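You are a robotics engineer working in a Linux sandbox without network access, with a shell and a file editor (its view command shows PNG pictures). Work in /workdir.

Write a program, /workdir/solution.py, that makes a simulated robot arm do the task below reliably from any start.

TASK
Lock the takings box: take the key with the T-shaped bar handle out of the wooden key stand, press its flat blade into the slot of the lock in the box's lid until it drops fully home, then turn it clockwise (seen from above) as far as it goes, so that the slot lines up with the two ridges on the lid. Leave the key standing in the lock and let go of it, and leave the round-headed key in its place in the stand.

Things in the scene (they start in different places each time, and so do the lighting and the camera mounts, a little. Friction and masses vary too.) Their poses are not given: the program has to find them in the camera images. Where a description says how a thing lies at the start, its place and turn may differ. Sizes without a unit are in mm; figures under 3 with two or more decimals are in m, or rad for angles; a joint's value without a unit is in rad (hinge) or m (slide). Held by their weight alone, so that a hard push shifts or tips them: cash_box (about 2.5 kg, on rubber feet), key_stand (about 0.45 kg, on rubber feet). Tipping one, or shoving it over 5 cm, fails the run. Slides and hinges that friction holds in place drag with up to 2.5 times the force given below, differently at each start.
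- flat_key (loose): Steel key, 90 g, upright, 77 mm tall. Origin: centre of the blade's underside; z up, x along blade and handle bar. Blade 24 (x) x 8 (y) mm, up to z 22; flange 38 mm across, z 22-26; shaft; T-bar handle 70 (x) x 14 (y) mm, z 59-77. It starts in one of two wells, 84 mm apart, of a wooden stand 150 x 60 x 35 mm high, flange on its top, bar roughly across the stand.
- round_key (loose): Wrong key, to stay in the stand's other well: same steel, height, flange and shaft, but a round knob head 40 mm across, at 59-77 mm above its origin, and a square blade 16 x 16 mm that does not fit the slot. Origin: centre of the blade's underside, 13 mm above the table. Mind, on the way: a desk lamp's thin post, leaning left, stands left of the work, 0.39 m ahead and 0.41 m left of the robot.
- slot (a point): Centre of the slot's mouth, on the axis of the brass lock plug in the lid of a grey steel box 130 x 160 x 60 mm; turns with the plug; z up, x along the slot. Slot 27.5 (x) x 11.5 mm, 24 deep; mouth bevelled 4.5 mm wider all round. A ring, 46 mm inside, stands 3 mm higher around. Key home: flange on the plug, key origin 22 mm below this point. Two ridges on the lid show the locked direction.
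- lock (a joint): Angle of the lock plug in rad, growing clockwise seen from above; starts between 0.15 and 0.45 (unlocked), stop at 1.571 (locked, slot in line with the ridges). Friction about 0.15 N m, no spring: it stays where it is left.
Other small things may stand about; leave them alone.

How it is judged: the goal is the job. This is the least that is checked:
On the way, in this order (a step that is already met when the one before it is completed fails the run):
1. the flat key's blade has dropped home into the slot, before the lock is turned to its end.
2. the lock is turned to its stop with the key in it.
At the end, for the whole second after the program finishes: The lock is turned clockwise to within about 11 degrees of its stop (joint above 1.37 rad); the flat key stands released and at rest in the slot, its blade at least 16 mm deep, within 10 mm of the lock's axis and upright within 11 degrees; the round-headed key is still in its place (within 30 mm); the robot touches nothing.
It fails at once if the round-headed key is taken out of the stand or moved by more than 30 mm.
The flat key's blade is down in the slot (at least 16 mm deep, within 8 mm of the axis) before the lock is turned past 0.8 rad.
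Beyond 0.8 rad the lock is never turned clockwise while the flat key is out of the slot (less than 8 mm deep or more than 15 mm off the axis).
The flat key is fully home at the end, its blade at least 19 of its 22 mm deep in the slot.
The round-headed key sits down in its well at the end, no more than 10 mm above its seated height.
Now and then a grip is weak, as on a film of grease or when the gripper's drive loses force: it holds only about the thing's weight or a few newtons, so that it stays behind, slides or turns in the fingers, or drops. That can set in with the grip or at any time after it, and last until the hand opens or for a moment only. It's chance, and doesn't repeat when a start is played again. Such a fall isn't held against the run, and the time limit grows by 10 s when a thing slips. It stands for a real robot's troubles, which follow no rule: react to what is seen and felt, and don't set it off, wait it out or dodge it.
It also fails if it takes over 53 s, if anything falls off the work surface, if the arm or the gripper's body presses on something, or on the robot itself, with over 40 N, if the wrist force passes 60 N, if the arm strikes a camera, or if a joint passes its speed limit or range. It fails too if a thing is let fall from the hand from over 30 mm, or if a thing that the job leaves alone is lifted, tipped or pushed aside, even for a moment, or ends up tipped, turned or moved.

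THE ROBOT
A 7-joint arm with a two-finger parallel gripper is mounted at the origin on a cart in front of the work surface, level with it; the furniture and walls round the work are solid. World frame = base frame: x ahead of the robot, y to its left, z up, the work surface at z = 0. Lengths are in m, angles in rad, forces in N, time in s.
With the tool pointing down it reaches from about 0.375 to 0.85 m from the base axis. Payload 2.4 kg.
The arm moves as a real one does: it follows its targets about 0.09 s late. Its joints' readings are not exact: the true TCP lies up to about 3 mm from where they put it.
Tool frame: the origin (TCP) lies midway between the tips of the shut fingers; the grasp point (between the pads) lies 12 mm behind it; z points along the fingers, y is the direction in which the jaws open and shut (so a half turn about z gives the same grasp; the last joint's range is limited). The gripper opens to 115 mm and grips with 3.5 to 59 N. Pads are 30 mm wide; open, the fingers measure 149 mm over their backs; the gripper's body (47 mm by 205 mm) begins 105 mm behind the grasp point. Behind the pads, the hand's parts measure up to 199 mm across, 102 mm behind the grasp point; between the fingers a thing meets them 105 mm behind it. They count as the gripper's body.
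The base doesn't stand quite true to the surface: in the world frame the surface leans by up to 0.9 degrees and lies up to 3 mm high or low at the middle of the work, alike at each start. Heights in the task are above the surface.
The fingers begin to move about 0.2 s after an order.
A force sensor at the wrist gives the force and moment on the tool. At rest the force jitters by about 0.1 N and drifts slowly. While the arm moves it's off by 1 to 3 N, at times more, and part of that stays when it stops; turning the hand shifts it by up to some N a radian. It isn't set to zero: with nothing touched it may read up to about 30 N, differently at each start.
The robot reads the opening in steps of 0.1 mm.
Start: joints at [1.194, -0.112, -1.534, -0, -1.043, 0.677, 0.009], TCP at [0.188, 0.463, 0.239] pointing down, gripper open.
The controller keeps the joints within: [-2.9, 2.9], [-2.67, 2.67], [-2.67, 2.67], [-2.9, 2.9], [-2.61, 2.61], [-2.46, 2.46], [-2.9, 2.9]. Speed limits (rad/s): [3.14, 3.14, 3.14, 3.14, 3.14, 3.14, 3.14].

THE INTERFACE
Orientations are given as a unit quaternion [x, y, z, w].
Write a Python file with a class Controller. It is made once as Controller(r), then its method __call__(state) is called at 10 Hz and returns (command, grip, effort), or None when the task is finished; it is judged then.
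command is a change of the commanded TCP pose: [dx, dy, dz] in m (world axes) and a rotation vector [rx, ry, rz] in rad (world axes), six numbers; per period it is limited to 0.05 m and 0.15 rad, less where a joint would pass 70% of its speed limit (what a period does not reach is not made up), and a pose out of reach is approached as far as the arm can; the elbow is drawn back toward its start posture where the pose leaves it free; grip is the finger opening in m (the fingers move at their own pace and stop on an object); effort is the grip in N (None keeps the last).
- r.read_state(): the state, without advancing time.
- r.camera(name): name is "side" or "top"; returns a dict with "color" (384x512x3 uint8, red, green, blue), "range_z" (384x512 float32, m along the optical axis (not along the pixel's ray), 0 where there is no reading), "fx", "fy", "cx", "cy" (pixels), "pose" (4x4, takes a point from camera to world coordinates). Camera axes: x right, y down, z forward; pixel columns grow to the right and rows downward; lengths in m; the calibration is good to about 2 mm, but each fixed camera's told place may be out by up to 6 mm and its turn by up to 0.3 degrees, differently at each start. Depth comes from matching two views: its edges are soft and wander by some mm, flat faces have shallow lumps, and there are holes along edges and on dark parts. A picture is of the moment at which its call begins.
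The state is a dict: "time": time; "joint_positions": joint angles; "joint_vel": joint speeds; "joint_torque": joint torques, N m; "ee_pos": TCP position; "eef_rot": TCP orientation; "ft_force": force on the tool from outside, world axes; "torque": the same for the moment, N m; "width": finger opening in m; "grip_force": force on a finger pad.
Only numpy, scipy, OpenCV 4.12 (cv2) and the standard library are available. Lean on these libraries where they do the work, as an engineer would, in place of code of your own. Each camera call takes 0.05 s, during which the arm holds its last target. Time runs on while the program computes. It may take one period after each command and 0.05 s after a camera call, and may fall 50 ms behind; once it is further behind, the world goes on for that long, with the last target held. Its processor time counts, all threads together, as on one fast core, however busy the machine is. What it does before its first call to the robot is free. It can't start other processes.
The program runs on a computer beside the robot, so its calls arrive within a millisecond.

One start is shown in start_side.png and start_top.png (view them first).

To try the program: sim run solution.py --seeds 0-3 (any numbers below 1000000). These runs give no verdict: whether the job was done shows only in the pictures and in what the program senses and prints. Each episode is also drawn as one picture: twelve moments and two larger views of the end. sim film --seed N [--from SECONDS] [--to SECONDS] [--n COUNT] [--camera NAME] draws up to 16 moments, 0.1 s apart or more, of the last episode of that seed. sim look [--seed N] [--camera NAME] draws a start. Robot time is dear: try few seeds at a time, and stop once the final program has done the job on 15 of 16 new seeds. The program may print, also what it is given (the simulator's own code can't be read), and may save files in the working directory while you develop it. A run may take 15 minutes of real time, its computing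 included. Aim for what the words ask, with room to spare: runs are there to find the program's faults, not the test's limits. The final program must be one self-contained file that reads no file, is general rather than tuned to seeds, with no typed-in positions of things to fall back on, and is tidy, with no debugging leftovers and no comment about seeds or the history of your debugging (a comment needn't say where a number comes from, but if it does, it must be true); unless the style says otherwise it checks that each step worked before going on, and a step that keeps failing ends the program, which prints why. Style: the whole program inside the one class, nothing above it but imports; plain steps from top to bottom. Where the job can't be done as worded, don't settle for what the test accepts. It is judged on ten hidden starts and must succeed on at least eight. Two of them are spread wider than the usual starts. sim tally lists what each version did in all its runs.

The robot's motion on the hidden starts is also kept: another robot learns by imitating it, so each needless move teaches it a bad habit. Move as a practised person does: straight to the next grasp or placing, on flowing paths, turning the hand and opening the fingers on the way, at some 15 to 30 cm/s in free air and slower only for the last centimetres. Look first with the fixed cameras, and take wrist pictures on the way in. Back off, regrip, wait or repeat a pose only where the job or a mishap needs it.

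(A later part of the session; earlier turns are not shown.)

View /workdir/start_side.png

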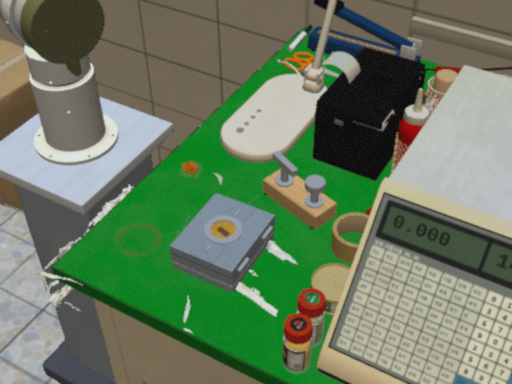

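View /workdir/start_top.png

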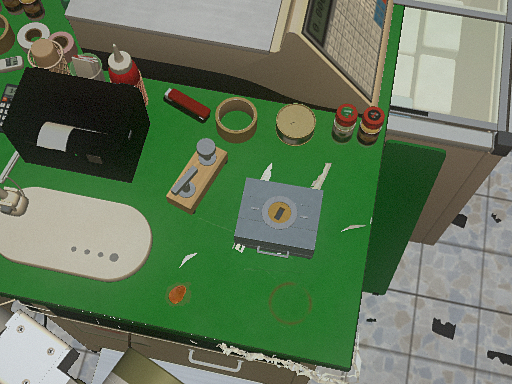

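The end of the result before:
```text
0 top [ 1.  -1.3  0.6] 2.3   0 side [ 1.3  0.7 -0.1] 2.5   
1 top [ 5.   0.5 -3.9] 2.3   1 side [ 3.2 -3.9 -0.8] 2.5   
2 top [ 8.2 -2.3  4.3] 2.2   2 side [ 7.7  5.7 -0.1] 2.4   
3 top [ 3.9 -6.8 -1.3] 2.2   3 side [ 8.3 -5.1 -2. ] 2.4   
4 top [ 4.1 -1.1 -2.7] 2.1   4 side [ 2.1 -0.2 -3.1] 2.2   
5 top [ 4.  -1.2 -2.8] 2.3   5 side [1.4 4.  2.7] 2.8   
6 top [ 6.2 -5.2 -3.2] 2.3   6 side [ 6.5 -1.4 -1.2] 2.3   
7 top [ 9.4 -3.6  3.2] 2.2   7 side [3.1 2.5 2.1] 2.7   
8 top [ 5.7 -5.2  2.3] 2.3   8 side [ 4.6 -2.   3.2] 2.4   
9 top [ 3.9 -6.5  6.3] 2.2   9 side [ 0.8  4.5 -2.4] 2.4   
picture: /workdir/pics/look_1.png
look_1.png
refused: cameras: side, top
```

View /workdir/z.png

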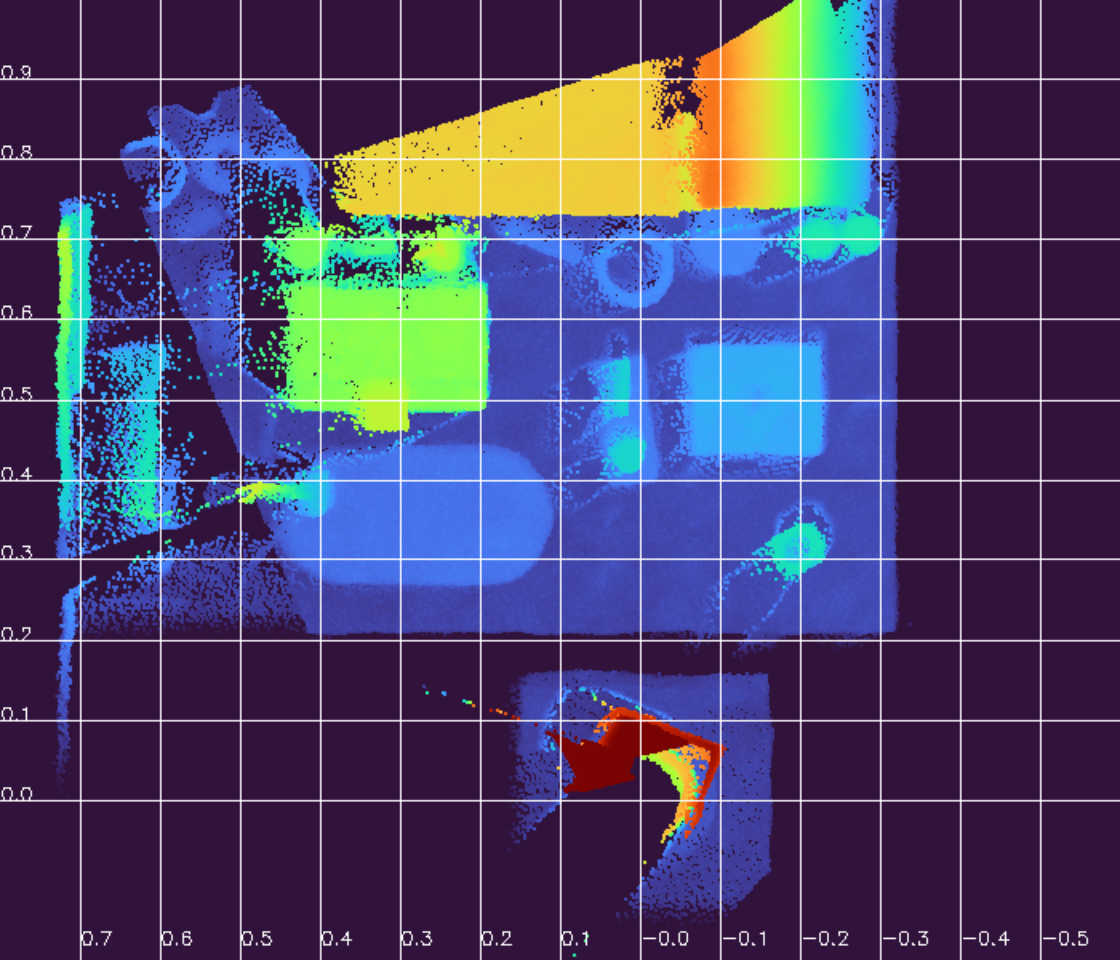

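```bash
cd /workdir; cat >> lib.py <<'E'
def proj(c,P):
    p=(P-c['pose'][:3,3])@c['pose'][:3,:3]
    return np.stack([p[...,0]/p[...,2]*c['fx']+c['cx'],p[...,1]/p[...,2]*c['fy']+c['cy']],-1)
def rect(c,img,xy,z,half,res):
    g=np.arange(-half,half+res/2,res)
    X,Y=np.meshgrid(xy[0]-g,xy[1]-g,indexing='ij')
    uv=proj(c,np.dstack([X,Y,X*0+z])).astype('float32')
    return cv2.remap(img,uv,None,cv2.INTER_CUBIC)
def rough(c):
    z=c['range_z'];P=cloud(c)
    work=(z>0)&(P[...,0]>.25)&(P[...,0]<.72)&(abs(P[...,1])<.35)
    out={}
    for nm,lo,hi in (('box',.05,.073),('key',.075,.11)):
        m=(work&(P[...,2]>lo)&(P[...,2]<hi)).astype('uint8')
        n,l,st,_=cv2.connectedComponentsWithStats(m)
        out[nm]=[]
        for k in range(1,n):
            if st[k,4]<60: continue
            r=cv2.minAreaRect(P[l==k][:,:2].astype('float32'))
            a,b=sorted(r[1])
            if nm=='box' and a>.11 and b<.2: out[nm].append((r,np.median(P[l==k][:,2])))
            if nm=='key' and a<.03 and .055<b<.09 and r[0][0]<.64 and r[0][1]<.17: out[nm].append((r,np.median(P[l==k][:,2])))
    return out
E
python3 - <<'E'
from lib import *
rows=[]
for i in range(6):
    d=load(i);o=rough(d['top'][0]);print(i,o)
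    row=[]
    for n in ('top','side'):
        c=d[n][0];img=np.mean([k['color'] for k in d[n]],0).astype('uint8')[...,::-1].copy()
        row.append(rect(c,img,o['box'][0][0][0],.06,.045,.0003))
        row.append(rect(c,img,o['key'][0][0][0],.09,.06,.0004))
    rows.append(np.vstack(row))
cv2.imwrite('z.png',np.hstack(rows))
E
```

View /workdir/z.png

```text
0 {'box': [(((0.538658618927002, -0.1567668318748474), (0.13654768466949463, 0.15932798385620117), 13.699938774108887), np.float64(0.060196117278054295))], 'key': [(((0.5737426280975342, 0.10409566015005112), (0.06854186952114105, 0.013014030642807484), 41.249969482421875), np.float64(0.08510956049217033))]}
1 {'box': [(((0.5142574906349182, -0.20125199854373932), (0.1330186277627945, 0.15838439762592316), 11.456406593322754), np.float64(0.05555146169601055))], 'key': [(((0.5119867920875549, 0.08978770673274994), (0.06777579337358475, 0.013560539111495018), 35.62397766113281), np.float64(0.08213780749094646))]}
2 {'box': [(((0.5516027212142944, -0.15836107730865479), (0.14239054918289185, 0.16324305534362793), 8.561234474182129), np.float64(0.06440263313547134))], 'key': [(((0.517869234085083, 0.05826013162732124), (0.06910420209169388, 0.012866275385022163), 23.178096771240234), np.float64(0.08837859353256472))]}
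3 {'box': [(((0.4993404150009155, -0.1455426961183548), (0.13467003405094147, 0.16029900312423706), 0.7480932474136353), np.float64(0.058516162176861064))], 'key': [(((0.514069676399231, 0.021373897790908813), (0.014585633762180805, 0.06475500762462616), 83.43467712402344), np.float64(0.08236015316449452))]}
4 {'box': [(((0.42830148339271545, -0.09899450093507767), (0.1524733603000641, 0.13283222913742065), 86.55633544921875), np.float64(0.055982687823542765))], 'key': [(((0.5233247876167297, 0.12388157099485397), (0.016288023442029953, 0.06836903840303421), 76.02657318115234), np.float64(0.08277503625179228))]}
5 {'box': [(((0.4390013813972473, -0.15970519185066223), (0.1561235934495926, 0.13244344294071198), 86.54109954833984), np.float64(0.05714816239527187))], 'key': [(((0.5244852304458618, 0.04779297858476639), (0.06893694400787354, 0.009637962095439434), 22.54530906677246), np.float64(0.08177815998586835))]}
```

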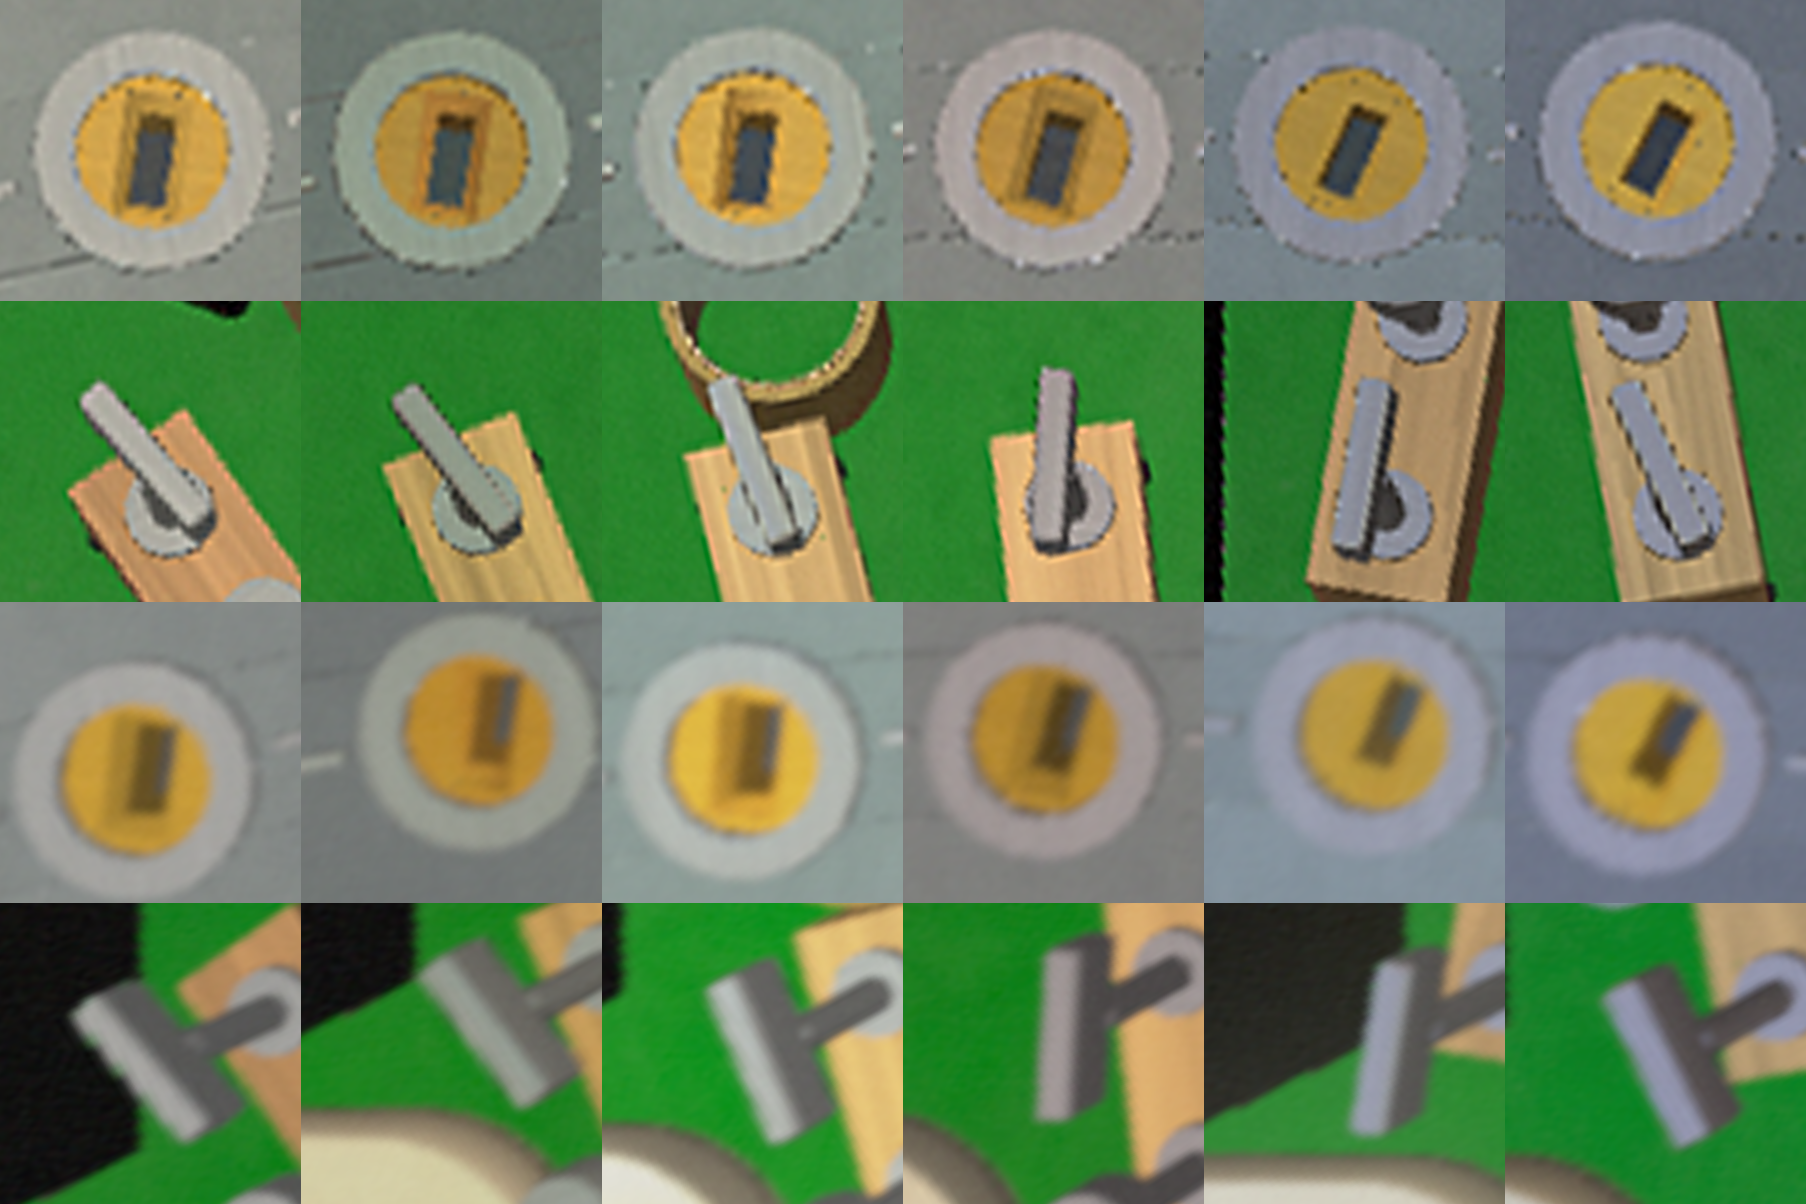

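```bash
cd /workdir; cat > ex1.py <<'E'
import numpy as np, pickle, cv2, sys
from scipy.spatial.transform import Rotation as R
sys.path.insert(0,'/workdir')
exec(open('/workdir/lib.py').read())
class Controller:
    def __init__(s, r):
        s.r=r; s.g=s.run(); s.log=[]; s.pics={}; s.w=.115; s.e=40
    def __call__(s, st):
        s.st=st
        c=next(s.g,None)
        s.log.append((st,s.p.copy(),s.yaw,s.w))
        if c is None: pickle.dump((s.log,s.pics),open('ex1.pkl','wb'))
        return c
    def snap(s,k): s.pics[k]=(s.r.read_state(),s.r.camera('top'),s.r.camera('side'))
    def go(s,p,yaw,T):
        p0,y0=s.p.copy(),s.yaw;n=int(round(T*10))
        for i in range(1,n+1):
            t=i/n;a=t*t*(3-2*t)
            q=p0+(np.array(p)-p0)*a;y=y0+(yaw-y0)*a
            c=np.r_[q-s.p,0,0,y-s.yaw];s.p=q;s.yaw=y
            yield c,s.w,s.e
    def wait(s,T): yield from s.go(s.p,s.yaw,T)
    def run(s):
        s.p=np.array([.188,.463,.239]);x=R.from_quat(s.st['eef_rot']).as_matrix()[:,0];s.yaw=np.arctan2(x[1],x[0])
        s.snap('start')
        yield from s.wait(.6)
        o=rough(s.pics['start'][1]);r=o['key'][0][0];k=np.array(r[0]);a=np.radians(r[2]+(90 if r[1][0]<r[1][1] else 0))
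        b=np.array(o['box'][0][0][0])
        a=(a+np.pi/2)%np.pi-np.pi/2-np.pi
        print(s.yaw,a,k,b)
        s.w=.06
        yield from s.go([.36,.2,.22],(s.yaw+a)/2,1.5)
        yield from s.go([*k,.15],a,1.3)
        yield from s.wait(.5);s.snap('above')
        yield from s.go([*k,.069],a,.8)
        yield from s.wait(.5);s.snap('down')
        s.w=0
        yield from s.wait(1.2);s.snap('closed')
        yield from s.go([*k,.15],a,.8)
        yield from s.wait(.5);s.snap('lift')
        yield from s.go([*b,.135],a-.2,1.)
        yield from s.wait(.5);s.snap('hover')
        yield from s.go([*b,.135],a-1.6,1.5)
        yield from s.wait(.5);s.snap('turn')
        yield from s.go([b[0]-.04,b[1]+.04,.122],a-.2,1.5)
        for i in range(25):
            if i==0: f0=s.st['ft_force'][2]
            if s.st['ft_force'][2]-f0>15: break
            yield from s.go(s.p-[0,0,.0005],s.yaw,.1)
        yield from s.wait(.3)
        for i in range(6):
            yield from s.go(s.p+[.0005,0,0],s.yaw,.1)
        yield from s.wait(.3)
        yield from s.go(s.p+[0,0,.02],s.yaw,.5)
E
sim run ex1.py --seeds 3; python3 - <<'E'
from lib import *
from scipy.spatial.transform import Rotation as R
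np.set_printoptions(precision=1,suppress=True,linewidth=200)
log,pics=pickle.load(open('ex1.pkl','rb'))
f0=log[5][0]['ft_force'];t0=log[5][0]['torque']
for st,p,y,w in log:
    M=R.from_quat(st['eef_rot']).as_matrix()
    print('%.2f'%st['time'],p*1e3,(st['ee_pos']-p)*1e3,'%.3f %.3f'%(y,np.arctan2(M[1,0],M[0,0])),M[:2,2]*1e3,st['ft_force']-f0,(st['torque']-t0)*100,'%.1f %.1f q7 %.2f'%(st['width']*1e3,st['grip_force'],st['joint_positions'][6]))
ks=list(pics)[1:]
cv2.imwrite('z.png',np.vstack([np.hstack([pics[k][j]['color'][60:330,130:400,::-1] for k in ks]) for j in (1,2)]))
E
```

View /workdir/z.png

```text
seed 3: ran (18.9 s)
  peaks (forces smoothed over 0.04 s; joint_speed as a share of its limit): {'wrist_N': 2.96, 'joint_speed': 0.44}
  printed:
    -1.9564511828448585 -3.256179154232088 [0.51406968 0.0213739 ] [ 0.49934042 -0.1455427 ]
seed 3 drawn, picture: /workdir/pics/film_11_3.png
1 run
0.00 [188. 463. 239.] [-2.6 -5.1 -9. ] -1.956 -1.956 [ -7.9 -16.4] [0.4 0.  0.4] [ 1.6 -2.8 -1.7] 115.3 0.0 q7 0.01
0.20 [188. 463. 239.] [-2.7 -5.2 -9.2] -1.956 -1.956 [ -8.2 -16.9] [ 0.2 -0.3  0.8] [ 2.5 -0.1 -0.6] 115.3 0.0 q7 0.01
0.30 [188. 463. 239.] [-2.7 -5.3 -9.3] -1.956 -1.956 [ -8.3 -17.2] [-0.3  0.2 -0.7] [ 2.5 -1.7 -0.9] 115.3 0.0 q7 0.01
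0.40 [188. 463. 239.] [-2.8 -5.3 -9.3] -1.956 -1.956 [ -8.3 -17.2] [ 0.  -0.1 -0.3] [-0.1 -0.5 -1. ] 115.0 0.0 q7 0.01
0.50 [188. 463. 239.] [-2.7 -5.2 -9.3] -1.956 -1.956 [ -8.2 -17. ] [-0.1 -0.7  0.1] [ 1.6 -2.8 -1.2] 115.0 0.0 q7 0.01
0.60 [188. 463. 239.] [-2.8 -5.3 -9.4] -1.956 -1.956 [ -8.4 -17.3] [0. 0. 0.] [0. 0. 0.] 115.0 0.0 q7 0.01
0.70 [190.2 459.6 238.8] [-4.9 -1.8 -9. ] -1.965 -1.956 [ -8.2 -16.9] [ 0.3 -0.2  0. ] [ 1.4 -1.5  0.7] 115.0 0.0 q7 0.01
0.80 [196.4 450.2 238.1] [-11.2   7.4  -8.5] -1.988 -1.957 [ -8.6 -17.1] [-0.2 -0.  -1.1] [ 1.8  1.2 -1. ] 115.0 0.0 q7 0.01
0.90 [205.9 435.6 237. ] [-17.4  20.6  -5.1] -2.024 -1.966 [ -6.6 -11. ] [-0.1  2.5 -1.1] [14.6  6.2 -0.9] 115.0 0.0 q7 0.01
1.00 [218.2 416.9 235.7] [-21.9  30.8  -1.1] -2.070 -1.992 [-3.9 -4.3] [-0.7  1.9 -0.5] [10.8  6.9 -0.4] 107.4 0.0 q7 0.02
1.10 [232.6 394.8 234.1] [-25.7  37.4   1. ] -2.125 -2.031 [-3.  -2.3] [ 0.6  1.  -1.2] [ 4.3  4.5 -0.1] 95.5 0.0 q7 0.02
1.20 [248.5 370.4 232.3] [-28.8  42.5   1.9] -2.185 -2.079 [-2.6 -1.2] [-0.5  0.2 -0.9] [ 4.3  4.2 -1.8] 83.2 0.0 q7 0.03
1.30 [265.4 344.6 230.4] [-30.9  45.9   2.4] -2.249 -2.135 [-2.5 -0.9] [-0.4 -0.6 -0.4] [4.3 3.7 1.4] 70.8 0.0 q7 0.03
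1.40 [282.6 318.4 228.6] [-31.9  47.6   2.8] -2.314 -2.195 [-2.2 -0.4] [ 0.  -0.6 -0.5] [-0.5  2.1 -1.1] 61.6 0.0 q7 0.03
1.50 [299.5 292.6 226.7] [-31.8  47.6   3. ] -2.378 -2.261 [-1.8  0.1] [-1.3  0.3 -2.4] [-0.8  3.4 -2.3] 60.1 0.0 q7 0.03
1.60 [315.4 268.2 224.9] [-30.7  45.9   3.1] -2.438 -2.326 [-1.5  0.4] [-1.  -1.6  2.8] [-5.   1.4 -1.4] 60.0 0.0 q7 0.03
1.70 [329.8 246.1 223.3] [-28.4  42.4   2.9] -2.492 -2.389 [-1.2  0.6] [ 1.4 -0.2  2.2] [-4.6 -1.  -1.1] 60.0 0.0 q7 0.02
1.80 [342.1 227.4 222. ] [-24.9  37.2   2.5] -2.539 -2.449 [-1.   0.6] [ 0.9 -1.7 -0.3] [-6.7 -1.8 -2. ] 60.0 0.0 q7 0.01
1.90 [351.6 212.8 220.9] [-20.4  30.2   2. ] -2.575 -2.502 [-0.9  0.6] [ 0.9 -2.3 -2.5] [-10.4  -4.   -0.8] 60.0 0.0 q7 0.00
2.00 [357.8 203.4 220.2] [-14.9  21.5   1.3] -2.598 -2.547 [-1.   0.4] [ 0.2 -0.5  0.8] [-12.6  -7.2  -3.1] 60.0 0.0 q7 -0.00
2.10 [360. 200. 220.] [-8.5 10.8  0.6] -2.606 -2.581 [-1.3  0.1] [-0.7 -1.5  0.1] [-12.8  -5.2  -3.1] 60.0 0.0 q7 -0.01
2.20 [362.6 197.  218.8] [-5.6  5.2  1.8] -2.617 -2.602 [-0.1  0.3] [ 1.  -1.1 -0.4] [-13.8  -7.4  -3.8] 60.0 0.0 q7 -0.01
2.30 [369.8 188.6 215.5] [-10.8  10.4   5. ] -2.648 -2.610 [0.1 1. ] [ 0.8 -0.6 -0.1] [-3.3  1.1 -1.9] 60.0 0.0 q7 -0.02
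2.40 [380.8 175.9 210.5] [-18.4  20.    8.5] -2.694 -2.622 [-0.2  1.7] [-1.4  0.6  1.9] [11.7 11.9 -0.2] 60.0 0.0 q7 -0.02
2.50 [394.8 159.7 204.2] [-23.6  27.7  11.1] -2.753 -2.655 [0.8 2. ] [-1.  -0.2 -0.2] [ 9.4  6.8 -3.3] 60.0 0.0 q7 -0.01
2.60 [410.8 141.1 196.9] [-28.2  32.9  12.9] -2.821 -2.703 [0.1 1.3] [-0.4  0.7 -1.7] [ 5.1  5.6 -2.8] 60.0 0.0 q7 -0.00
2.70 [428.2 121.  189. ] [-31.9  36.1  13. ] -2.894 -2.764 [-1.8  0.4] [ 1.2  0.8 -1.8] [ 2.1  1.5 -1.6] 60.0 0.0 q7 0.01
2.80 [445.9 100.4 181. ] [-35.5  37.2  11.3] -2.969 -2.832 [-6.9 -1.3] [-0.1 -0.9 -1.3] [-1.7  6.5 -2.8] 60.0 0.0 q7 0.02
2.90 [463.2  80.3 173.1] [-35.3  37.2  11.1] -3.042 -2.906 [-6.8 -1.1] [-1.7  0.  -2.5] [-2.6 -2.2 -3.4] 60.0 0.0 q7 0.04
3.00 [479.3  61.7 165.8] [-33.8  35.4  10.2] -3.109 -2.980 [-7.2 -0.9] [-0.5 -0.4 -1.2] [-3.1 -1.8 -5.1] 60.0 0.0 q7 0.06
3.10 [493.2  45.5 159.5] [-30.9  31.6   8.4] -3.168 -3.053 [-7.9 -1. ] [-3.1 -0.8 -1.3] [-6.6 -3.8 -3.8] 60.0 0.0 q7 0.09
3.20 [504.3  32.8 154.5] [-26.3  26.2   5.9] -3.215 -3.119 [-8.2 -0.8] [-0.1 -1.5 -0.9] [-8.1 -6.3 -3.5] 60.0 0.0 q7 0.11
3.30 [511.5  24.4 151.2] [-19.8  18.9   2.6] -3.245 3.108 [-7.4 -0.5] [ 1.5 -1.4 -0.7] [-7.6 -7.5 -4.4] 60.0 0.0 q7 0.13
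3.40 [514.1  21.4 150. ] [-11.4   9.9  -1.2] -3.256 3.064 [-6.1 -0.3] [-0.  -1.4 -1.3] [-7.2 -8.  -4.3] 60.0 0.0 q7 0.15
3.50 [514.1  21.4 150. ] [-3.6  2.4 -2.9] -3.256 3.037 [-3.1 -0.4] [ 0.8 -1.8 -0.4] [-12.4 -12.9  -4.8] 60.0 0.0 q7 0.16
3.60 [514.1  21.4 150. ] [-0.8  0.3 -2.2] -3.256 3.028 [-1.7 -0. ] [ 0.2 -0.5 -0.2] [-5.7 -6.8 -4.3] 60.0 0.0 q7 0.16
3.70 [514.1  21.4 150. ] [-0.2  0.7 -1.1] -3.256 3.028 [-0.5  0.3] [ 0.2  0.1 -0.2] [ 4.4 -1.7 -4.6] 60.0 0.0 q7 0.17
3.80 [514.1  21.4 150. ] [-0.4  0.4 -1.2] -3.256 3.027 [-1.2  0.1] [ 0.2 -0.1 -0.6] [-3.4 -1.1 -4. ] 60.0 0.0 q7 0.17
3.90 [514.1  21.4 150. ] [-0.2  0.4 -1. ] -3.256 3.027 [-0.8  0.1] [ 0.2 -0.3 -0.3] [-2.2 -0.1 -3.9] 60.0 0.0 q7 0.17
4.00 [514.1  21.4 146.5] [-0.   0.6  2.7] -3.256 3.027 [-0.4  0.3] [ 0.  -0.1 -0.2] [-0.9  0.7 -5.6] 60.0 0.0 q7 0.17
4.20 [514.1  21.4 137.3] [ 0.3  0.5 12. ] -3.256 3.027 [0.3 0.2] [ 0.5 -0.3 -0.4] [-2.4 -0.6 -4.5] 60.0 0.0 q7 0.17
4.30 [514.1  21.4 124.4] [ 2.4  0.6 24.4] -3.256 3.027 [5.  0.2] [ 0.4 -0.2  1.6] [-0.8  2.4 -4.3] 60.0 0.0 q7 0.17
4.40 [514.1  21.4 109.5] [ 3.3  0.4 29.2] -3.256 3.027 [ 7.3 -0. ] [ 1.1 -0.6  0.9] [-3.7 -3.9 -3.8] 60.0 0.0 q7 0.17
4.50 [514.1  21.4  94.6] [ 0.5  0.3 27.8] -3.256 3.027 [ 0.4 -0.2] [-0.6  0.3 -0.5] [-0.2  4.2 -5. ] 60.0 0.0 q7 0.17
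4.60 [514.1  21.4  81.7] [-0.   0.3 24.7] -3.256 3.027 [-0.9 -0.3] [-0.1  0.5  0. ] [ 0.5  1.  -4.1] 60.0 0.0 q7 0.17
4.70 [514.1  21.4  72.5] [-0.4  0.2 18.8] -3.256 3.027 [-1.7 -0.3] [ 0.8 -0.   0.4] [-1.1 -0.5 -3.5] 60.0 0.0 q7 0.17
4.80 [514.1  21.4  69. ] [-0.7  0.2  9.7] -3.256 3.027 [-2.4 -0.3] [ 0.1 -0.1 -2.6] [-0.9 -1.  -4.4] 60.0 0.0 q7 0.17
4.90 [514.1  21.4  69. ] [-0.9  0.3  1.5] -3.256 3.027 [-2.8 -0.3] [-0.3  0.4 -1.6] [-1.3 -0.7 -4.2] 60.0 0.0 q7 0.17
5.00 [514.1  21.4  69. ] [-0.5  0.2 -0.9] -3.256 3.027 [-1.7 -0.3] [ 0.  -0.4 -1.1] [-2.6 -2.3 -3.4] 60.0 0.0 q7 0.17
5.10 [514.1  21.4  69. ] [ 0.6  0.3 -0.3] -3.256 3.027 [ 0.8 -0.3] [ 0.5 -0.7  0. ] [-1.9 -4.3 -4. ] 60.0 0.0 q7 0.17
5.20 [514.1  21.4  69. ] [ 0.   0.1 -0.8] -3.256 3.027 [-0.5 -0.3] [-0.2 -0.5 -0.9] [-3.8  4.  -4. ] 60.0 0.0 q7 0.17
5.30 [514.1  21.4  69. ] [ 0.6  0.  -0.4] -3.256 3.027 [ 0.7 -0.2] [ 0.4 -0.2 -0.4] [-2.8 -1.3 -5.2] 60.0 0.0 q7 0.17
5.40 [514.1  21.4  69. ] [ 0.1 -0.  -0.7] -3.256 3.027 [-0.2 -0.3] [ 0.  -0.2 -0.6] [-3.  -0.  -4.9] 60.0 0.0 q7 0.17
5.60 [514.1  21.4  69. ] [ 0.2 -0.  -0.7] -3.256 3.027 [-0.1 -0.3] [ 0.2 -0.3 -0.5] [-1.6  1.2 -4. ] 60.0 0.0 q7 0.17
5.70 [514.1  21.4  69. ] [ 0.5 -0.  -0.5] -3.256 3.027 [ 0.5 -0.3] [ 0.3 -0.  -0.2] [-1.1 -1.2 -3.1] 60.0 0.0 q7 0.17
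5.80 [514.1  21.4  69. ] [ 0.3 -0.  -0.6] -3.256 3.027 [ 0.1 -0.2] [ 0.3 -0.3 -0.5] [-2.7 -0.7 -3.7] 52.3 0.0 q7 0.17
5.90 [514.1  21.4  69. ] [ 0.4 -0.  -0.5] -3.256 3.027 [ 0.4 -0.3] [ 0.1 -0.1 -0.2] [-1.  -1.6 -4.7] 40.5 0.0 q7 0.17
6.00 [514.1  21.4  69. ] [ 0.4  0.2 -0.6] -3.256 3.027 [0.2 0.3] [-0.5  1.1  0.6] [33.6 -0.3 -2.5] 28.2 0.7 q7 0.17
6.10 [514.1  21.4  69. ] [ 1.1  0.4 -0.1] -3.256 3.027 [1.8 0.3] [ 1.   1.  -0.5] [24.6 -5.1 -7.5] 15.9 8.9 q7 0.17
6.20 [514.1  21.4  69. ] [ 0.8  0.5 -0.6] -3.256 3.027 [1.5 0.4] [ 0.8  0.9 -2. ] [ 29.1 -21.1  -3.8] 13.9 40.0 q7 0.17
6.30 [514.1  21.4  69. ] [ 0.7  0.6 -0.7] -3.256 3.027 [1.1 0.7] [ 0.6  2.2 -0.5] [ 41.1 -12.1  -5.4] 14.0 22.5 q7 0.17
6.40 [514.1  21.4  69. ] [ 0.7 -0.  -0.5] -3.256 3.026 [ 1.1 -0.1] [ 0.7  0.4 -0.1] [10.1 -0.7 -3.5] 15.4 4.4 q7 0.17
6.50 [514.1  21.4  69. ] [ 0.6  0.1 -0.6] -3.256 3.027 [0.9 0. ] [ 0.2  0.5 -0. ] [16.2 -0.9 -4.3] 15.4 4.2 q7 0.17
6.60 [514.1  21.4  69. ] [ 0.6  0.2 -0.6] -3.256 3.027 [0.8 0. ] [0.2 0.6 0.3] [13.9 -0.1 -4.4] 15.4 4.2 q7 0.17
6.70 [514.1  21.4  72.5] [ 0.6  0.1 -4.1] -3.256 3.027 [ 0.9 -0. ] [0.1 0.5 0. ] [13.6  1.1 -3.7] 15.4 4.2 q7 0.17
6.90 [514.1  21.4  81.7] [  0.6   0.1 -13.2] -3.256 3.027 [ 0.8 -0. ] [ 0.1  0.4 -0.1] [12.   0.8 -3.5] 15.4 4.2 q7 0.17
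7.00 [514.1  21.4  94.6] [ -1.2   0.  -25.4] -3.256 3.026 [-2.7 -0.1] [ 1.8  0.  -2.2] [  6.4 -14.   -3.6] 15.4 4.2 q7 0.17
7.10 [514.1  21.4 109.5] [ -3.2   0.2 -30.5] -3.256 3.027 [-7.5 -0.2] [ 1.2  1.2 -2. ] [18.   1.5 -5.5] 14.0 4.1 q7 0.17
7.20 [514.1  21.4 124.4] [ -0.2  -0.2 -29. ] -3.256 3.026 [-0.8 -0.4] [ 0.3 -1.2 -0.8] [-5.7 -3.2 -3.9] 5.5 0.0 q7 0.17
7.30 [514.1  21.4 137.3] [  0.6   0.  -25.5] -3.256 3.027 [ 1.3 -0.2] [ 0.5 -0.7 -0.8] [-1.5  0.2 -4.8] 0.7 0.0 q7 0.17
7.40 [514.1  21.4 146.5] [  0.8   0.1 -19.6] -3.256 3.027 [ 2.  -0.1] [-0.4 -0.1 -0.9] [ 0.1 -0.5 -5. ] 0.5 0.0 q7 0.17
7.50 [514.1  21.4 150. ] [  1.   -0.1 -10.6] -3.256 3.027 [ 2.5 -0.3] [ 1.4 -0.5  0.3] [-3.1 -0.2 -5.6] 0.5 0.0 q7 0.17
7.60 [514.1  21.4 150. ] [ 1.1 -0.  -2.5] -3.256 3.027 [ 2.8 -0.2] [-0.  -0.7  0.8] [-2.2 -0.8 -4.5] 0.5 0.0 q7 0.17
7.70 [514.1  21.4 150. ] [ 0.7  0.  -0.1] -3.256 3.027 [ 1.5 -0.2] [ 0.2 -0.5  0.1] [-0.4 -0.2 -3.7] 0.5 0.0 q7 0.17
7.80 [514.1  21.4 150. ] [-0.3 -0.  -0.7] -3.256 3.027 [-0.9 -0.3] [-0.3 -0.8 -0.6] [-0.3  2.8 -6.2] 0.5 0.0 q7 0.17
7.90 [514.1  21.4 150. ] [ 0.2 -0.  -0.3] -3.256 3.027 [ 0.3 -0.3] [ 0.3 -0.3  0.1] [-3.  -2.5 -4. ] 0.5 0.0 q7 0.17
8.00 [514.1  21.4 150. ] [-0.2 -0.  -0.6] -3.256 3.027 [-0.7 -0.2] [ 0.1 -0.2 -0.6] [-1.6 -0.9 -5.7] 0.5 0.0 q7 0.17
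8.10 [513.7  16.7 149.6] [0.5 4.6 0.1] -3.262 3.027 [ 0.1 -0.3] [ 0.4 -0.3 -0.2] [-0.4 -1.2 -4.1] 0.5 0.0 q7 0.17
8.30 [512.5   4.  148.4] [ 1.6 17.1  1.2] -3.277 3.026 [-0.   0.2] [-0.2  1.1  0.3] [ 9.  -0.1 -4.5] 0.5 0.0 q7 0.17
8.40 [510.9 -14.7 146.8] [ 3.3 30.1  2.9] -3.299 3.019 [-0.1  0.5] [-0.5 -0.3  0.2] [14.4  0.  -4.4] 0.5 0.0 q7 0.16
8.50 [508.9 -37.4 144.7] [ 4.8 38.7  5.4] -3.327 3.003 [1.4 0.2] [1.  0.5 1.2] [ 8.8 -2.2 -5. ] 0.5 0.0 q7 0.15
8.60 [506.7 -62.1 142.5] [ 4.5 43.7  5.3] -3.356 2.979 [-0.5  0.1] [0.5 0.7 0.6] [ 4.6  2.1 -3.1] 0.5 0.0 q7 0.14
8.70 [504.5 -86.8 140.3] [ 4.5 45.2  5.6] -3.386 2.951 [-0.7 -0.1] [ 0.4  0.4 -0.1] [ 2.7 -2.4 -4.4] 0.5 0.0 q7 0.12
8.80 [ 502.5 -109.5  138.2] [ 3.3 43.1  6.1] -3.413 2.921 [-1.4 -0.1] [-1.  -0.2 -0.8] [-3.5  1.3 -4.6] 0.5 0.0 q7 0.10
8.90 [ 500.9 -128.2  136.6] [ 2.6 37.3  7.4] -3.435 2.891 [ 0.8 -0.7] [ 1.2 -2.3 -0.5] [-7.2 -3.1 -4.2] 0.5 0.0 q7 0.08
9.00 [ 499.8 -140.9  135.4] [-0.5 28.3  4.4] -3.451 2.864 [-3.6  0.2] [ 1.1 -2.2 -0.6] [-10.2   3.7  -4.9] 0.5 0.0 q7 0.06
9.10 [ 499.3 -145.5  135. ] [-3.  15.5  1.8] -3.456 2.843 [-6.2  0.9] [ 1.6 -0.9 -1. ] [-12.2   2.   -4.7] 0.5 0.0 q7 0.05
9.20 [ 499.3 -145.5  135. ] [-2.6  3.8  0.8] -3.456 2.829 [-3.7  0.1] [ 0.3 -1.7  0. ] [-16.7   1.7  -4.9] 0.5 0.0 q7 0.04
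9.30 [ 499.3 -145.5  135. ] [-1.7  0.2  0.1] -3.456 2.826 [-2.4  0.1] [-0.1 -1.3  0.1] [-7.5 -2.3 -4.8] 0.5 0.0 q7 0.04
9.40 [ 499.3 -145.5  135. ] [-1.   0.5 -0.1] -3.456 2.827 [-1.6  0.5] [-0.   0.2 -0.3] [ 3.2 -2.2 -4. ] 0.5 0.0 q7 0.04
9.50 [ 499.3 -145.5  135. ] [-0.5  0.  -0.1] -3.456 2.826 [-0.8 -0.1] [ 0.3 -0.9  0.1] [-2.8 -2.  -4.7] 0.5 0.0 q7 0.04
9.60 [ 499.3 -145.5  135. ] [-0.4 -0.  -0.3] -3.456 2.826 [-0.7 -0.1] [-0.1 -0.6 -0. ] [-3.   1.4 -7. ] 0.5 0.0 q7 0.04
9.70 [ 499.3 -145.5  135. ] [-0.2  0.2 -0.4] -3.474 2.827 [-0.5  0. ] [-0.1 -0.1 -0.3] [ 0.7 -0.6 -4.2] 0.5 0.0 q7 0.04
9.90 [ 499.3 -145.5  135. ] [-0.1 -0.1 -0.5] -3.524 2.822 [-0.3 -0.2] [ 0.2 -0.6  0.2] [-1.1 -0.  -7.1] 0.5 0.0 q7 0.04
10.00 [ 499.3 -145.5  135. ] [ 0.   0.  -0.5] -3.602 2.796 [-0.2 -0.1] [ 0.1 -0.3 -0.8] [-1.1 -1.6 -4.2] 0.5 0.0 q7 0.07
10.10 [ 499.3 -145.5  135. ] [-0.  -0.1 -0.5] -3.702 2.741 [-0.2 -0.2] [ 0.3  0.1 -0.5] [-1.2 -1.1 -5.5] 0.5 0.0 q7 0.13
10.20 [ 499.3 -145.5  135. ] [ 0.  -0.  -0.5] -3.819 2.661 [-0.2 -0.2] [-0.3 -0.   0.1] [-2.9 -0.6 -5.5] 0.5 0.0 q7 0.21
10.30 [ 499.3 -145.5  135. ] [ 0.   0.  -0.5] -3.949 2.559 [-0.2 -0.2] [-0.4 -1.3  0.5] [-0.1 -0.1 -5.5] 0.5 0.0 q7 0.31
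10.40 [ 499.3 -145.5  135. ] [ 0.  -0.1 -0.5] -4.086 2.440 [-0.2 -0.2] [ 0.   0.4 -1.1] [-2.3 -1.3 -6.6] 0.5 0.0 q7 0.43
10.50 [ 499.3 -145.5  135. ] [ 0.  -0.  -0.5] -4.226 2.309 [-0.2 -0.2] [-1.6 -0.4  0.7] [-2.  -1.5 -5.3] 0.5 0.0 q7 0.56
10.60 [ 499.3 -145.5  135. ] [ 0.1 -0.  -0.5] -4.363 2.173 [-0.1 -0.2] [-0.  -1.  -0.4] [-0.5 -0.8 -6. ] 0.5 0.0 q7 0.69
10.70 [ 499.3 -145.5  135. ] [ 0.1 -0.  -0.5] -4.493 2.034 [-0.1 -0.2] [ 0.5 -0.4 -0.7] [-2.5  0.2 -6.3] 0.5 0.0 q7 0.83
10.80 [ 499.3 -145.5  135. ] [ 0.1 -0.  -0.5] -4.611 1.899 [-0.1 -0.2] [-0.7  0.2 -0.4] [-2.3  0.4 -5.9] 0.5 0.0 q7 0.97
10.90 [ 499.3 -145.5  135. ] [ 0.1 -0.  -0.5] -4.711 1.772 [-0.  -0.2] [-0.7 -0.8 -0.6] [-0.9 -0.5 -8. ] 0.5 0.0 q7 1.09
11.00 [ 499.3 -145.5  135. ] [ 0.1 -0.  -0.5] -4.788 1.659 [-0.  -0.2] [ 1.1 -0.7 -0.7] [-2.9  0.6 -5.4] 0.5 0.0 q7 1.21
11.10 [ 499.3 -145.5  135. ] [ 0.1 -0.1 -0.5] -4.838 1.563 [-0.  -0.2] [ 0.2 -0.1 -0.5] [-2.9 -0.8 -8.5] 0.5 0.0 q7 1.30
11.20 [ 499.3 -145.5  135. ] [ 0.1 -0.  -0.5] -4.856 1.491 [-0.  -0.2] [ 0.3  0.7 -0.1] [-2.  -0.1 -5.6] 0.5 0.0 q7 1.38
11.30 [ 499.3 -145.5  135. ] [ 0.1 -0.1 -0.5] -4.856 1.448 [ 0.  -0.3] [-0.3 -0.5 -1.1] [-2.3 -1.  -7.8] 0.5 0.0 q7 1.42
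11.40 [ 499.3 -145.5  135. ] [ 0.1 -0.1 -0.5] -4.856 1.430 [ 0.  -0.2] [ 0.  -0.2 -0.7] [-1.7 -0.9 -6.2] 0.5 0.0 q7 1.44
11.50 [ 499.3 -145.5  135. ] [ 0.1 -0.1 -0.5] -4.856 1.427 [ 0.1 -0.3] [-0.2 -0.2 -0.6] [-0.9 -0.4 -6.6] 0.5 0.0 q7 1.44
11.60 [ 499.3 -145.5  135. ] [ 0.2 -0.1 -0.5] -4.856 1.427 [ 0.1 -0.3] [-0.1 -0.5 -0.6] [-3.2  0.6 -5.9] 0.5 0.0 q7 1.44
11.70 [ 499.3 -145.5  135. ] [ 0.1 -0.1 -0.5] -4.856 1.427 [ 0.1 -0.3] [-0.1 -0.4 -0.4] [-1.7 -0.2 -5.8] 0.5 0.0 q7 1.44
11.80 [ 498.8 -145.   134.8] [ 0.7 -0.6 -0.3] -4.838 1.427 [ 0.2 -0.3] [-0.2 -0.2 -0.5] [-1.6 -0.8 -7. ] 0.5 0.0 q7 1.44
12.00 [ 497.4 -143.6  134.4] [ 2.2 -2.   0.2] -4.788 1.431 [ 0.3 -0.3] [ 0.1  0.  -0.7] [-0.4 -0.7 -6.1] 0.5 0.0 q7 1.44
12.10 [ 495.2 -141.4  133.6] [ 4.8 -4.4  0.9] -4.711 1.456 [ 1.4 -0.6] [-0.3 -0.6 -0. ] [-2.3  0.8 -5.7] 0.5 0.0 q7 1.41
12.20 [ 492.3 -138.5  132.7] [ 8.  -6.8  1.5] -4.611 1.510 [ 3.9 -1.4] [-0.1 -1.1  0.2] [-3.7 -3.8 -4.7] 0.5 0.0 q7 1.36
12.30 [ 489.  -135.2  131.6] [ 9.6 -8.   1.8] -4.493 1.590 [ 4.5 -1.5] [-0.7 -0.3  1. ] [-3.7 -2.  -6.2] 0.5 0.0 q7 1.28
12.40 [ 485.3 -131.5  130.4] [10.3 -8.7  2.1] -4.363 1.692 [ 4.3 -1.4] [ 0.6 -0.   0.7] [-2.  -1.3 -5.9] 0.5 0.0 q7 1.18
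12.50 [ 481.3 -127.5  129.1] [10.8 -9.3  2.4] -4.226 1.811 [ 4.4 -1.5] [ 1.4 -0.9 -0. ] [-0.5  1.1 -6. ] 0.5 0.0 q7 1.07
12.60 [ 477.3 -123.5  127.9] [11.1 -9.5  2.6] -4.086 1.941 [ 4.6 -1.5] [ 0.1 -0.6 -0.2] [-2.6  1.8 -5.6] 0.5 0.0 q7 0.94
12.70 [ 473.4 -119.6  126.6] [11.2 -9.4  2.7] -3.949 2.078 [ 4.7 -1.5] [ 0.7  1.3 -0.7] [-3.   0.4 -6.5] 0.5 0.0 q7 0.81
12.80 [ 469.7 -115.9  125.4] [10.9 -9.1  2.7] -3.819 2.217 [ 4.8 -1.4] [ 0.2 -1.   0.1] [-0.3 -0.3 -6. ] 0.5 0.0 q7 0.68
12.90 [ 466.4 -112.6  124.3] [10.4 -8.5  2.7] -3.702 2.352 [ 4.9 -1.4] [ 1.7  0.4 -0.6] [-2.7  1.  -6.7] 0.5 0.0 q7 0.55
13.00 [ 463.5 -109.7  123.4] [ 9.7 -7.7  2.5] -3.602 2.479 [ 5.1 -1.4] [ 0.2  0.1 -0.4] [ 0.   0.6 -5. ] 0.5 0.0 q7 0.43
13.10 [ 461.3 -107.5  122.6] [ 8.6 -6.6  2.2] -3.524 2.593 [ 5.2 -1.4] [-0.1 -0.7 -0.5] [-0.1  0.8 -5.8] 0.5 0.0 q7 0.32
13.20 [ 459.9 -106.1  122.2] [ 7.3 -5.3  1.9] -3.474 2.688 [ 5.2 -1.4] [-0.5  0.1 -0.6] [-0.5  1.2 -4.7] 0.5 0.0 q7 0.23
13.30 [ 459.3 -105.5  122. ] [ 5.8 -3.6  1.4] -3.456 2.760 [ 5.3 -1.4] [-1.2 -1.4 -0.6] [-0.1  0.8 -4.5] 0.5 0.0 q7 0.16
13.40 [ 459.3 -105.5  121.5] [ 4.5 -2.3  1.5] -3.456 2.804 [ 5.3 -1.4] [-0.3 -0.5  0.2] [ 0.8  0.1 -6.9] 0.5 0.0 q7 0.12
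13.50 [ 459.3 -105.5  121. ] [ 3.3 -1.6  1.6] -3.456 2.821 [ 4.4 -1.2] [ 0.7  0.4 -0.3] [-1.9 -0.4 -5.3] 0.5 0.0 q7 0.10
13.60 [ 459.3 -105.5  120.5] [ 1.9 -1.   0.9] -3.456 2.825 [ 2.1 -0.7] [ 0.1 -0.6 -1.4] [-2.1 -0.6 -5.5] 0.5 0.0 q7 0.10
13.70 [ 459.3 -105.5  120. ] [ 1.1 -0.5  0.6] -3.456 2.826 [ 1.2 -0.5] [ 0.1 -0.3 -0.3] [-0.2 -2.7 -4.2] 0.5 0.0 q7 0.10
13.80 [ 459.3 -105.5  119.5] [ 0.7 -0.2  0.6] -3.456 2.826 [ 0.8 -0.4] [-0.1 -0.6  0.1] [-2.2 -0.5 -5.5] 0.5 0.0 q7 0.10
13.90 [ 459.3 -105.5  119. ] [ 0.4 -0.   0.5] -3.456 2.827 [ 0.3 -0.3] [ 0.2 -0.4 -0.3] [-2.9 -1.4 -6.2] 0.5 0.0 q7 0.10
14.00 [ 459.3 -105.5  118.5] [0.1 0.3 0.5] -3.456 2.827 [-0.1  0.1] [-0.1 -0.1 -0.1] [-0.7 -0.4 -6.4] 0.5 0.0 q7 0.10
14.10 [ 459.3 -105.5  118. ] [-0.1  0.4  0.6] -3.456 2.827 [-0.4  0.2] [-0.2 -0.1 -0.2] [ 0.3 -0.2 -5.7] 0.5 0.0 q7 0.10
14.20 [ 459.3 -105.5  117.5] [-0.3  0.4  0.7] -3.456 2.827 [-0.6  0.3] [ 0.1 -0.1 -0.6] [-1.8 -0.7 -5.7] 0.5 0.0 q7 0.10
14.30 [ 459.3 -105.5  117. ] [-0.5  0.5  0.8] -3.456 2.827 [-0.8  0.3] [ 0.3 -0.1 -0.3] [-1.6 -0.6 -4.2] 0.5 0.0 q7 0.10
14.40 [ 459.3 -105.5  116.5] [-0.7  0.5  0.9] -3.456 2.827 [-1.   0.4] [ 0.2 -0.4 -0.3] [-0.5  0.6 -6.2] 0.5 0.0 q7 0.10
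14.50 [ 459.3 -105.5  116. ] [-0.4  0.4  1. ] -3.456 2.827 [-0.1  0.2] [ 0.2 -0.1 -0.4] [-0.9 -0.6 -5. ] 0.5 0.0 q7 0.10
14.60 [ 459.3 -105.5  115.5] [0.1 0.3 1.3] -3.456 2.827 [ 1.  -0.1] [-0.1 -0.4 -0.3] [-1.2 -1.7 -4.1] 0.5 0.0 q7 0.10
14.70 [ 459.3 -105.5  115. ] [0.3 0.3 1.4] -3.456 2.827 [ 1.6 -0.2] [-0.2 -0.1 -0.3] [-1.3  0.4 -4.9] 0.5 0.0 q7 0.10
14.80 [ 459.3 -105.5  114.5] [0.5 0.2 1.6] -3.456 2.827 [ 2.2 -0.3] [-0.  -0.4 -0.3] [-0.8  0.7 -4.4] 0.5 0.0 q7 0.10
14.90 [ 459.3 -105.5  114. ] [0.6 0.2 1.4] -3.456 2.827 [ 2.1 -0.3] [-0.2 -0.5 -0.4] [-1.9 -0.7 -5.5] 0.5 0.0 q7 0.10
15.00 [ 459.3 -105.5  113.5] [0.2 0.3 0.9] -3.456 2.827 [0.8 0. ] [-0.1 -0.2 -0.6] [-0.7 -0.3 -4.4] 0.5 0.0 q7 0.10
15.10 [ 459.3 -105.5  113. ] [0.2 0.3 0.6] -3.456 2.827 [0.5 0.1] [-0.1 -0.5  0. ] [-2.7  1.  -4.4] 0.5 0.0 q7 0.10
15.20 [ 459.3 -105.5  112.5] [0.2 0.3 0.5] -3.456 2.827 [0.2 0.1] [ 0.1 -0.4 -0.1] [-1.  -0.4 -3.3] 0.5 0.0 q7 0.10
15.30 [ 459.3 -105.5  112. ] [0.2 0.3 0.5] -3.456 2.827 [0.1 0.1] [-0.  -0.6 -0.2] [-2.1 -1.  -4.1] 0.5 0.0 q7 0.10
15.40 [ 459.3 -105.5  111.5] [0.2 0.3 0.4] -3.456 2.827 [0.1 0.2] [ 0.2 -0.1 -0.4] [-1.3 -0.5 -5.5] 0.5 0.0 q7 0.10
15.50 [ 459.3 -105.5  111. ] [0.2 0.3 0.4] -3.456 2.827 [0.  0.1] [ 0.4 -0.3 -0.2] [-1.3 -0.1 -4.2] 0.5 0.0 q7 0.10
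15.60 [ 459.3 -105.5  110.5] [0.2 0.3 0.4] -3.456 2.827 [0.  0.2] [ 0.3 -0.2 -0.7] [-1.1 -0.3 -5.4] 0.5 0.0 q7 0.10
15.70 [ 459.3 -105.5  110. ] [0.2 0.3 0.4] -3.456 2.827 [0.  0.2] [ 0.7 -0.5 -0.3] [-3.  -0.3 -6.1] 0.5 0.0 q7 0.10
15.80 [ 459.3 -105.5  109.5] [0.2 0.3 0.4] -3.456 2.827 [0.  0.2] [ 0.5 -0.4 -0.4] [-1.5  0.4 -6. ] 0.5 0.0 q7 0.10
15.90 [ 459.3 -105.5  109.5] [ 0.2  0.3 -0.1] -3.456 2.827 [0.  0.1] [ 0.1 -0.4 -0.3] [-1.6 -1.7 -4.1] 0.5 0.0 q7 0.10
16.00 [ 459.3 -105.5  109.5] [ 0.1  0.3 -0.5] -3.456 2.827 [-0.1  0.2] [ 0.6 -0.6 -0.3] [-2.7  0.2 -5.1] 0.5 0.0 q7 0.10
16.10 [ 459.3 -105.5  109.5] [ 0.1  0.3 -0.5] -3.456 2.827 [-0.1  0.2] [ 0.3 -0.3 -0.5] [-0.3 -1.4 -3.5] 0.5 0.0 q7 0.10
16.20 [ 459.8 -105.5  109.5] [-0.4  0.3 -0.5] -3.456 2.827 [-0.   0.2] [ 0.3 -0.5 -0.2] [-2.6 -1.6 -5.5] 0.5 0.0 q7 0.10
16.30 [ 460.3 -105.5  109.5] [-0.8  0.3 -0.5] -3.456 2.827 [-0.   0.2] [ 0.3 -0.5  0.1] [-2.   0.4 -3.4] 0.5 0.0 q7 0.10
16.40 [ 460.8 -105.5  109.5] [-1.2  0.3 -1.2] -3.456 2.827 [-0.5  0.3] [-0.2 -0.7 -0.1] [-1.3 -0.8 -5.9] 0.5 0.0 q7 0.10
16.50 [ 461.3 -105.5  109.5] [-1.8  0.3 -1.9] -3.456 2.827 [-1.6  0.4] [-0.  -0.7 -0.2] [-2.9 -0.8 -4.7] 0.5 0.0 q7 0.10
16.60 [ 461.8 -105.5  109.5] [-2.2  0.6 -2.5] -3.456 2.828 [-2.3  0.7] [-0.1 -0.1 -0.3] [-2.4  0.4 -3.4] 0.5 0.0 q7 0.10
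16.70 [ 462.3 -105.5  109.5] [-2.2  0.7 -2.6] -3.456 2.828 [-2.3  0.7] [-0.3 -0.8  0. ] [ 0.5  0.2 -4.9] 0.5 0.0 q7 0.10
16.80 [ 462.3 -105.5  109.5] [-0.4  0.4 -1.5] -3.456 2.828 [0.5 0. ] [ 0.4 -0.1 -0.8] [-1.2 -2.1 -4.5] 0.5 0.0 q7 0.10
16.90 [ 462.3 -105.5  109.5] [ 0.6  0.2 -1.1] -3.456 2.827 [ 1.7 -0.2] [ 0.2 -0.2 -0.5] [-2.8 -4.5 -5.6] 0.5 0.0 q7 0.10
17.00 [ 462.3 -105.5  109.5] [ 0.3  0.3 -0.8] -3.456 2.827 [0.7 0. ] [-0.1 -0.2 -0.2] [-0.  -0.3 -4.3] 0.5 0.0 q7 0.10
17.10 [ 462.3 -105.5  111.6] [ 0.3  0.3 -2.8] -3.456 2.827 [0.5 0. ] [ 0.1 -0.2 -0.3] [-1.7 -0.9 -4.6] 0.5 0.0 q7 0.10
17.20 [ 462.3 -105.5  116.5] [ 0.1  0.3 -7.5] -3.456 2.827 [-0.2  0.2] [ 0.2  0.1 -0.6] [ 0.2  1.2 -4. ] 0.5 0.0 q7 0.10
17.30 [ 462.3 -105.5  122.5] [  0.6   0.3 -11.7] -3.456 2.827 [-0.6  0.3] [ 0.3 -0.5 -1.2] [-0.2  2.  -4.6] 0.5 0.0 q7 0.10
17.40 [ 462.3 -105.5  127.4] [  0.6   0.2 -12.6] -3.456 2.827 [-1.7  0.5] [ 0.3 -0.6 -1.6] [-2.7 -0.6 -4.3] 0.5 0.0 q7 0.10
17.50 [ 462.3 -105.5  129.5] [ 0.5  0.2 -8.1] -3.456 2.827 [-1.3  0.4] [-0.  -0.6 -1. ] [-1.1 -2.1 -4.7] 0.5 0.0 q7 0.10
17.60 [ 462.3 -105.5  129.5] [ 1.2  0.1 -2.4] -3.456 2.827 [ 1.4 -0.2] [0.1 0.2 0.2] [-1.8 -1.2 -5.5] 0.5 0.0 q7 0.10
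```

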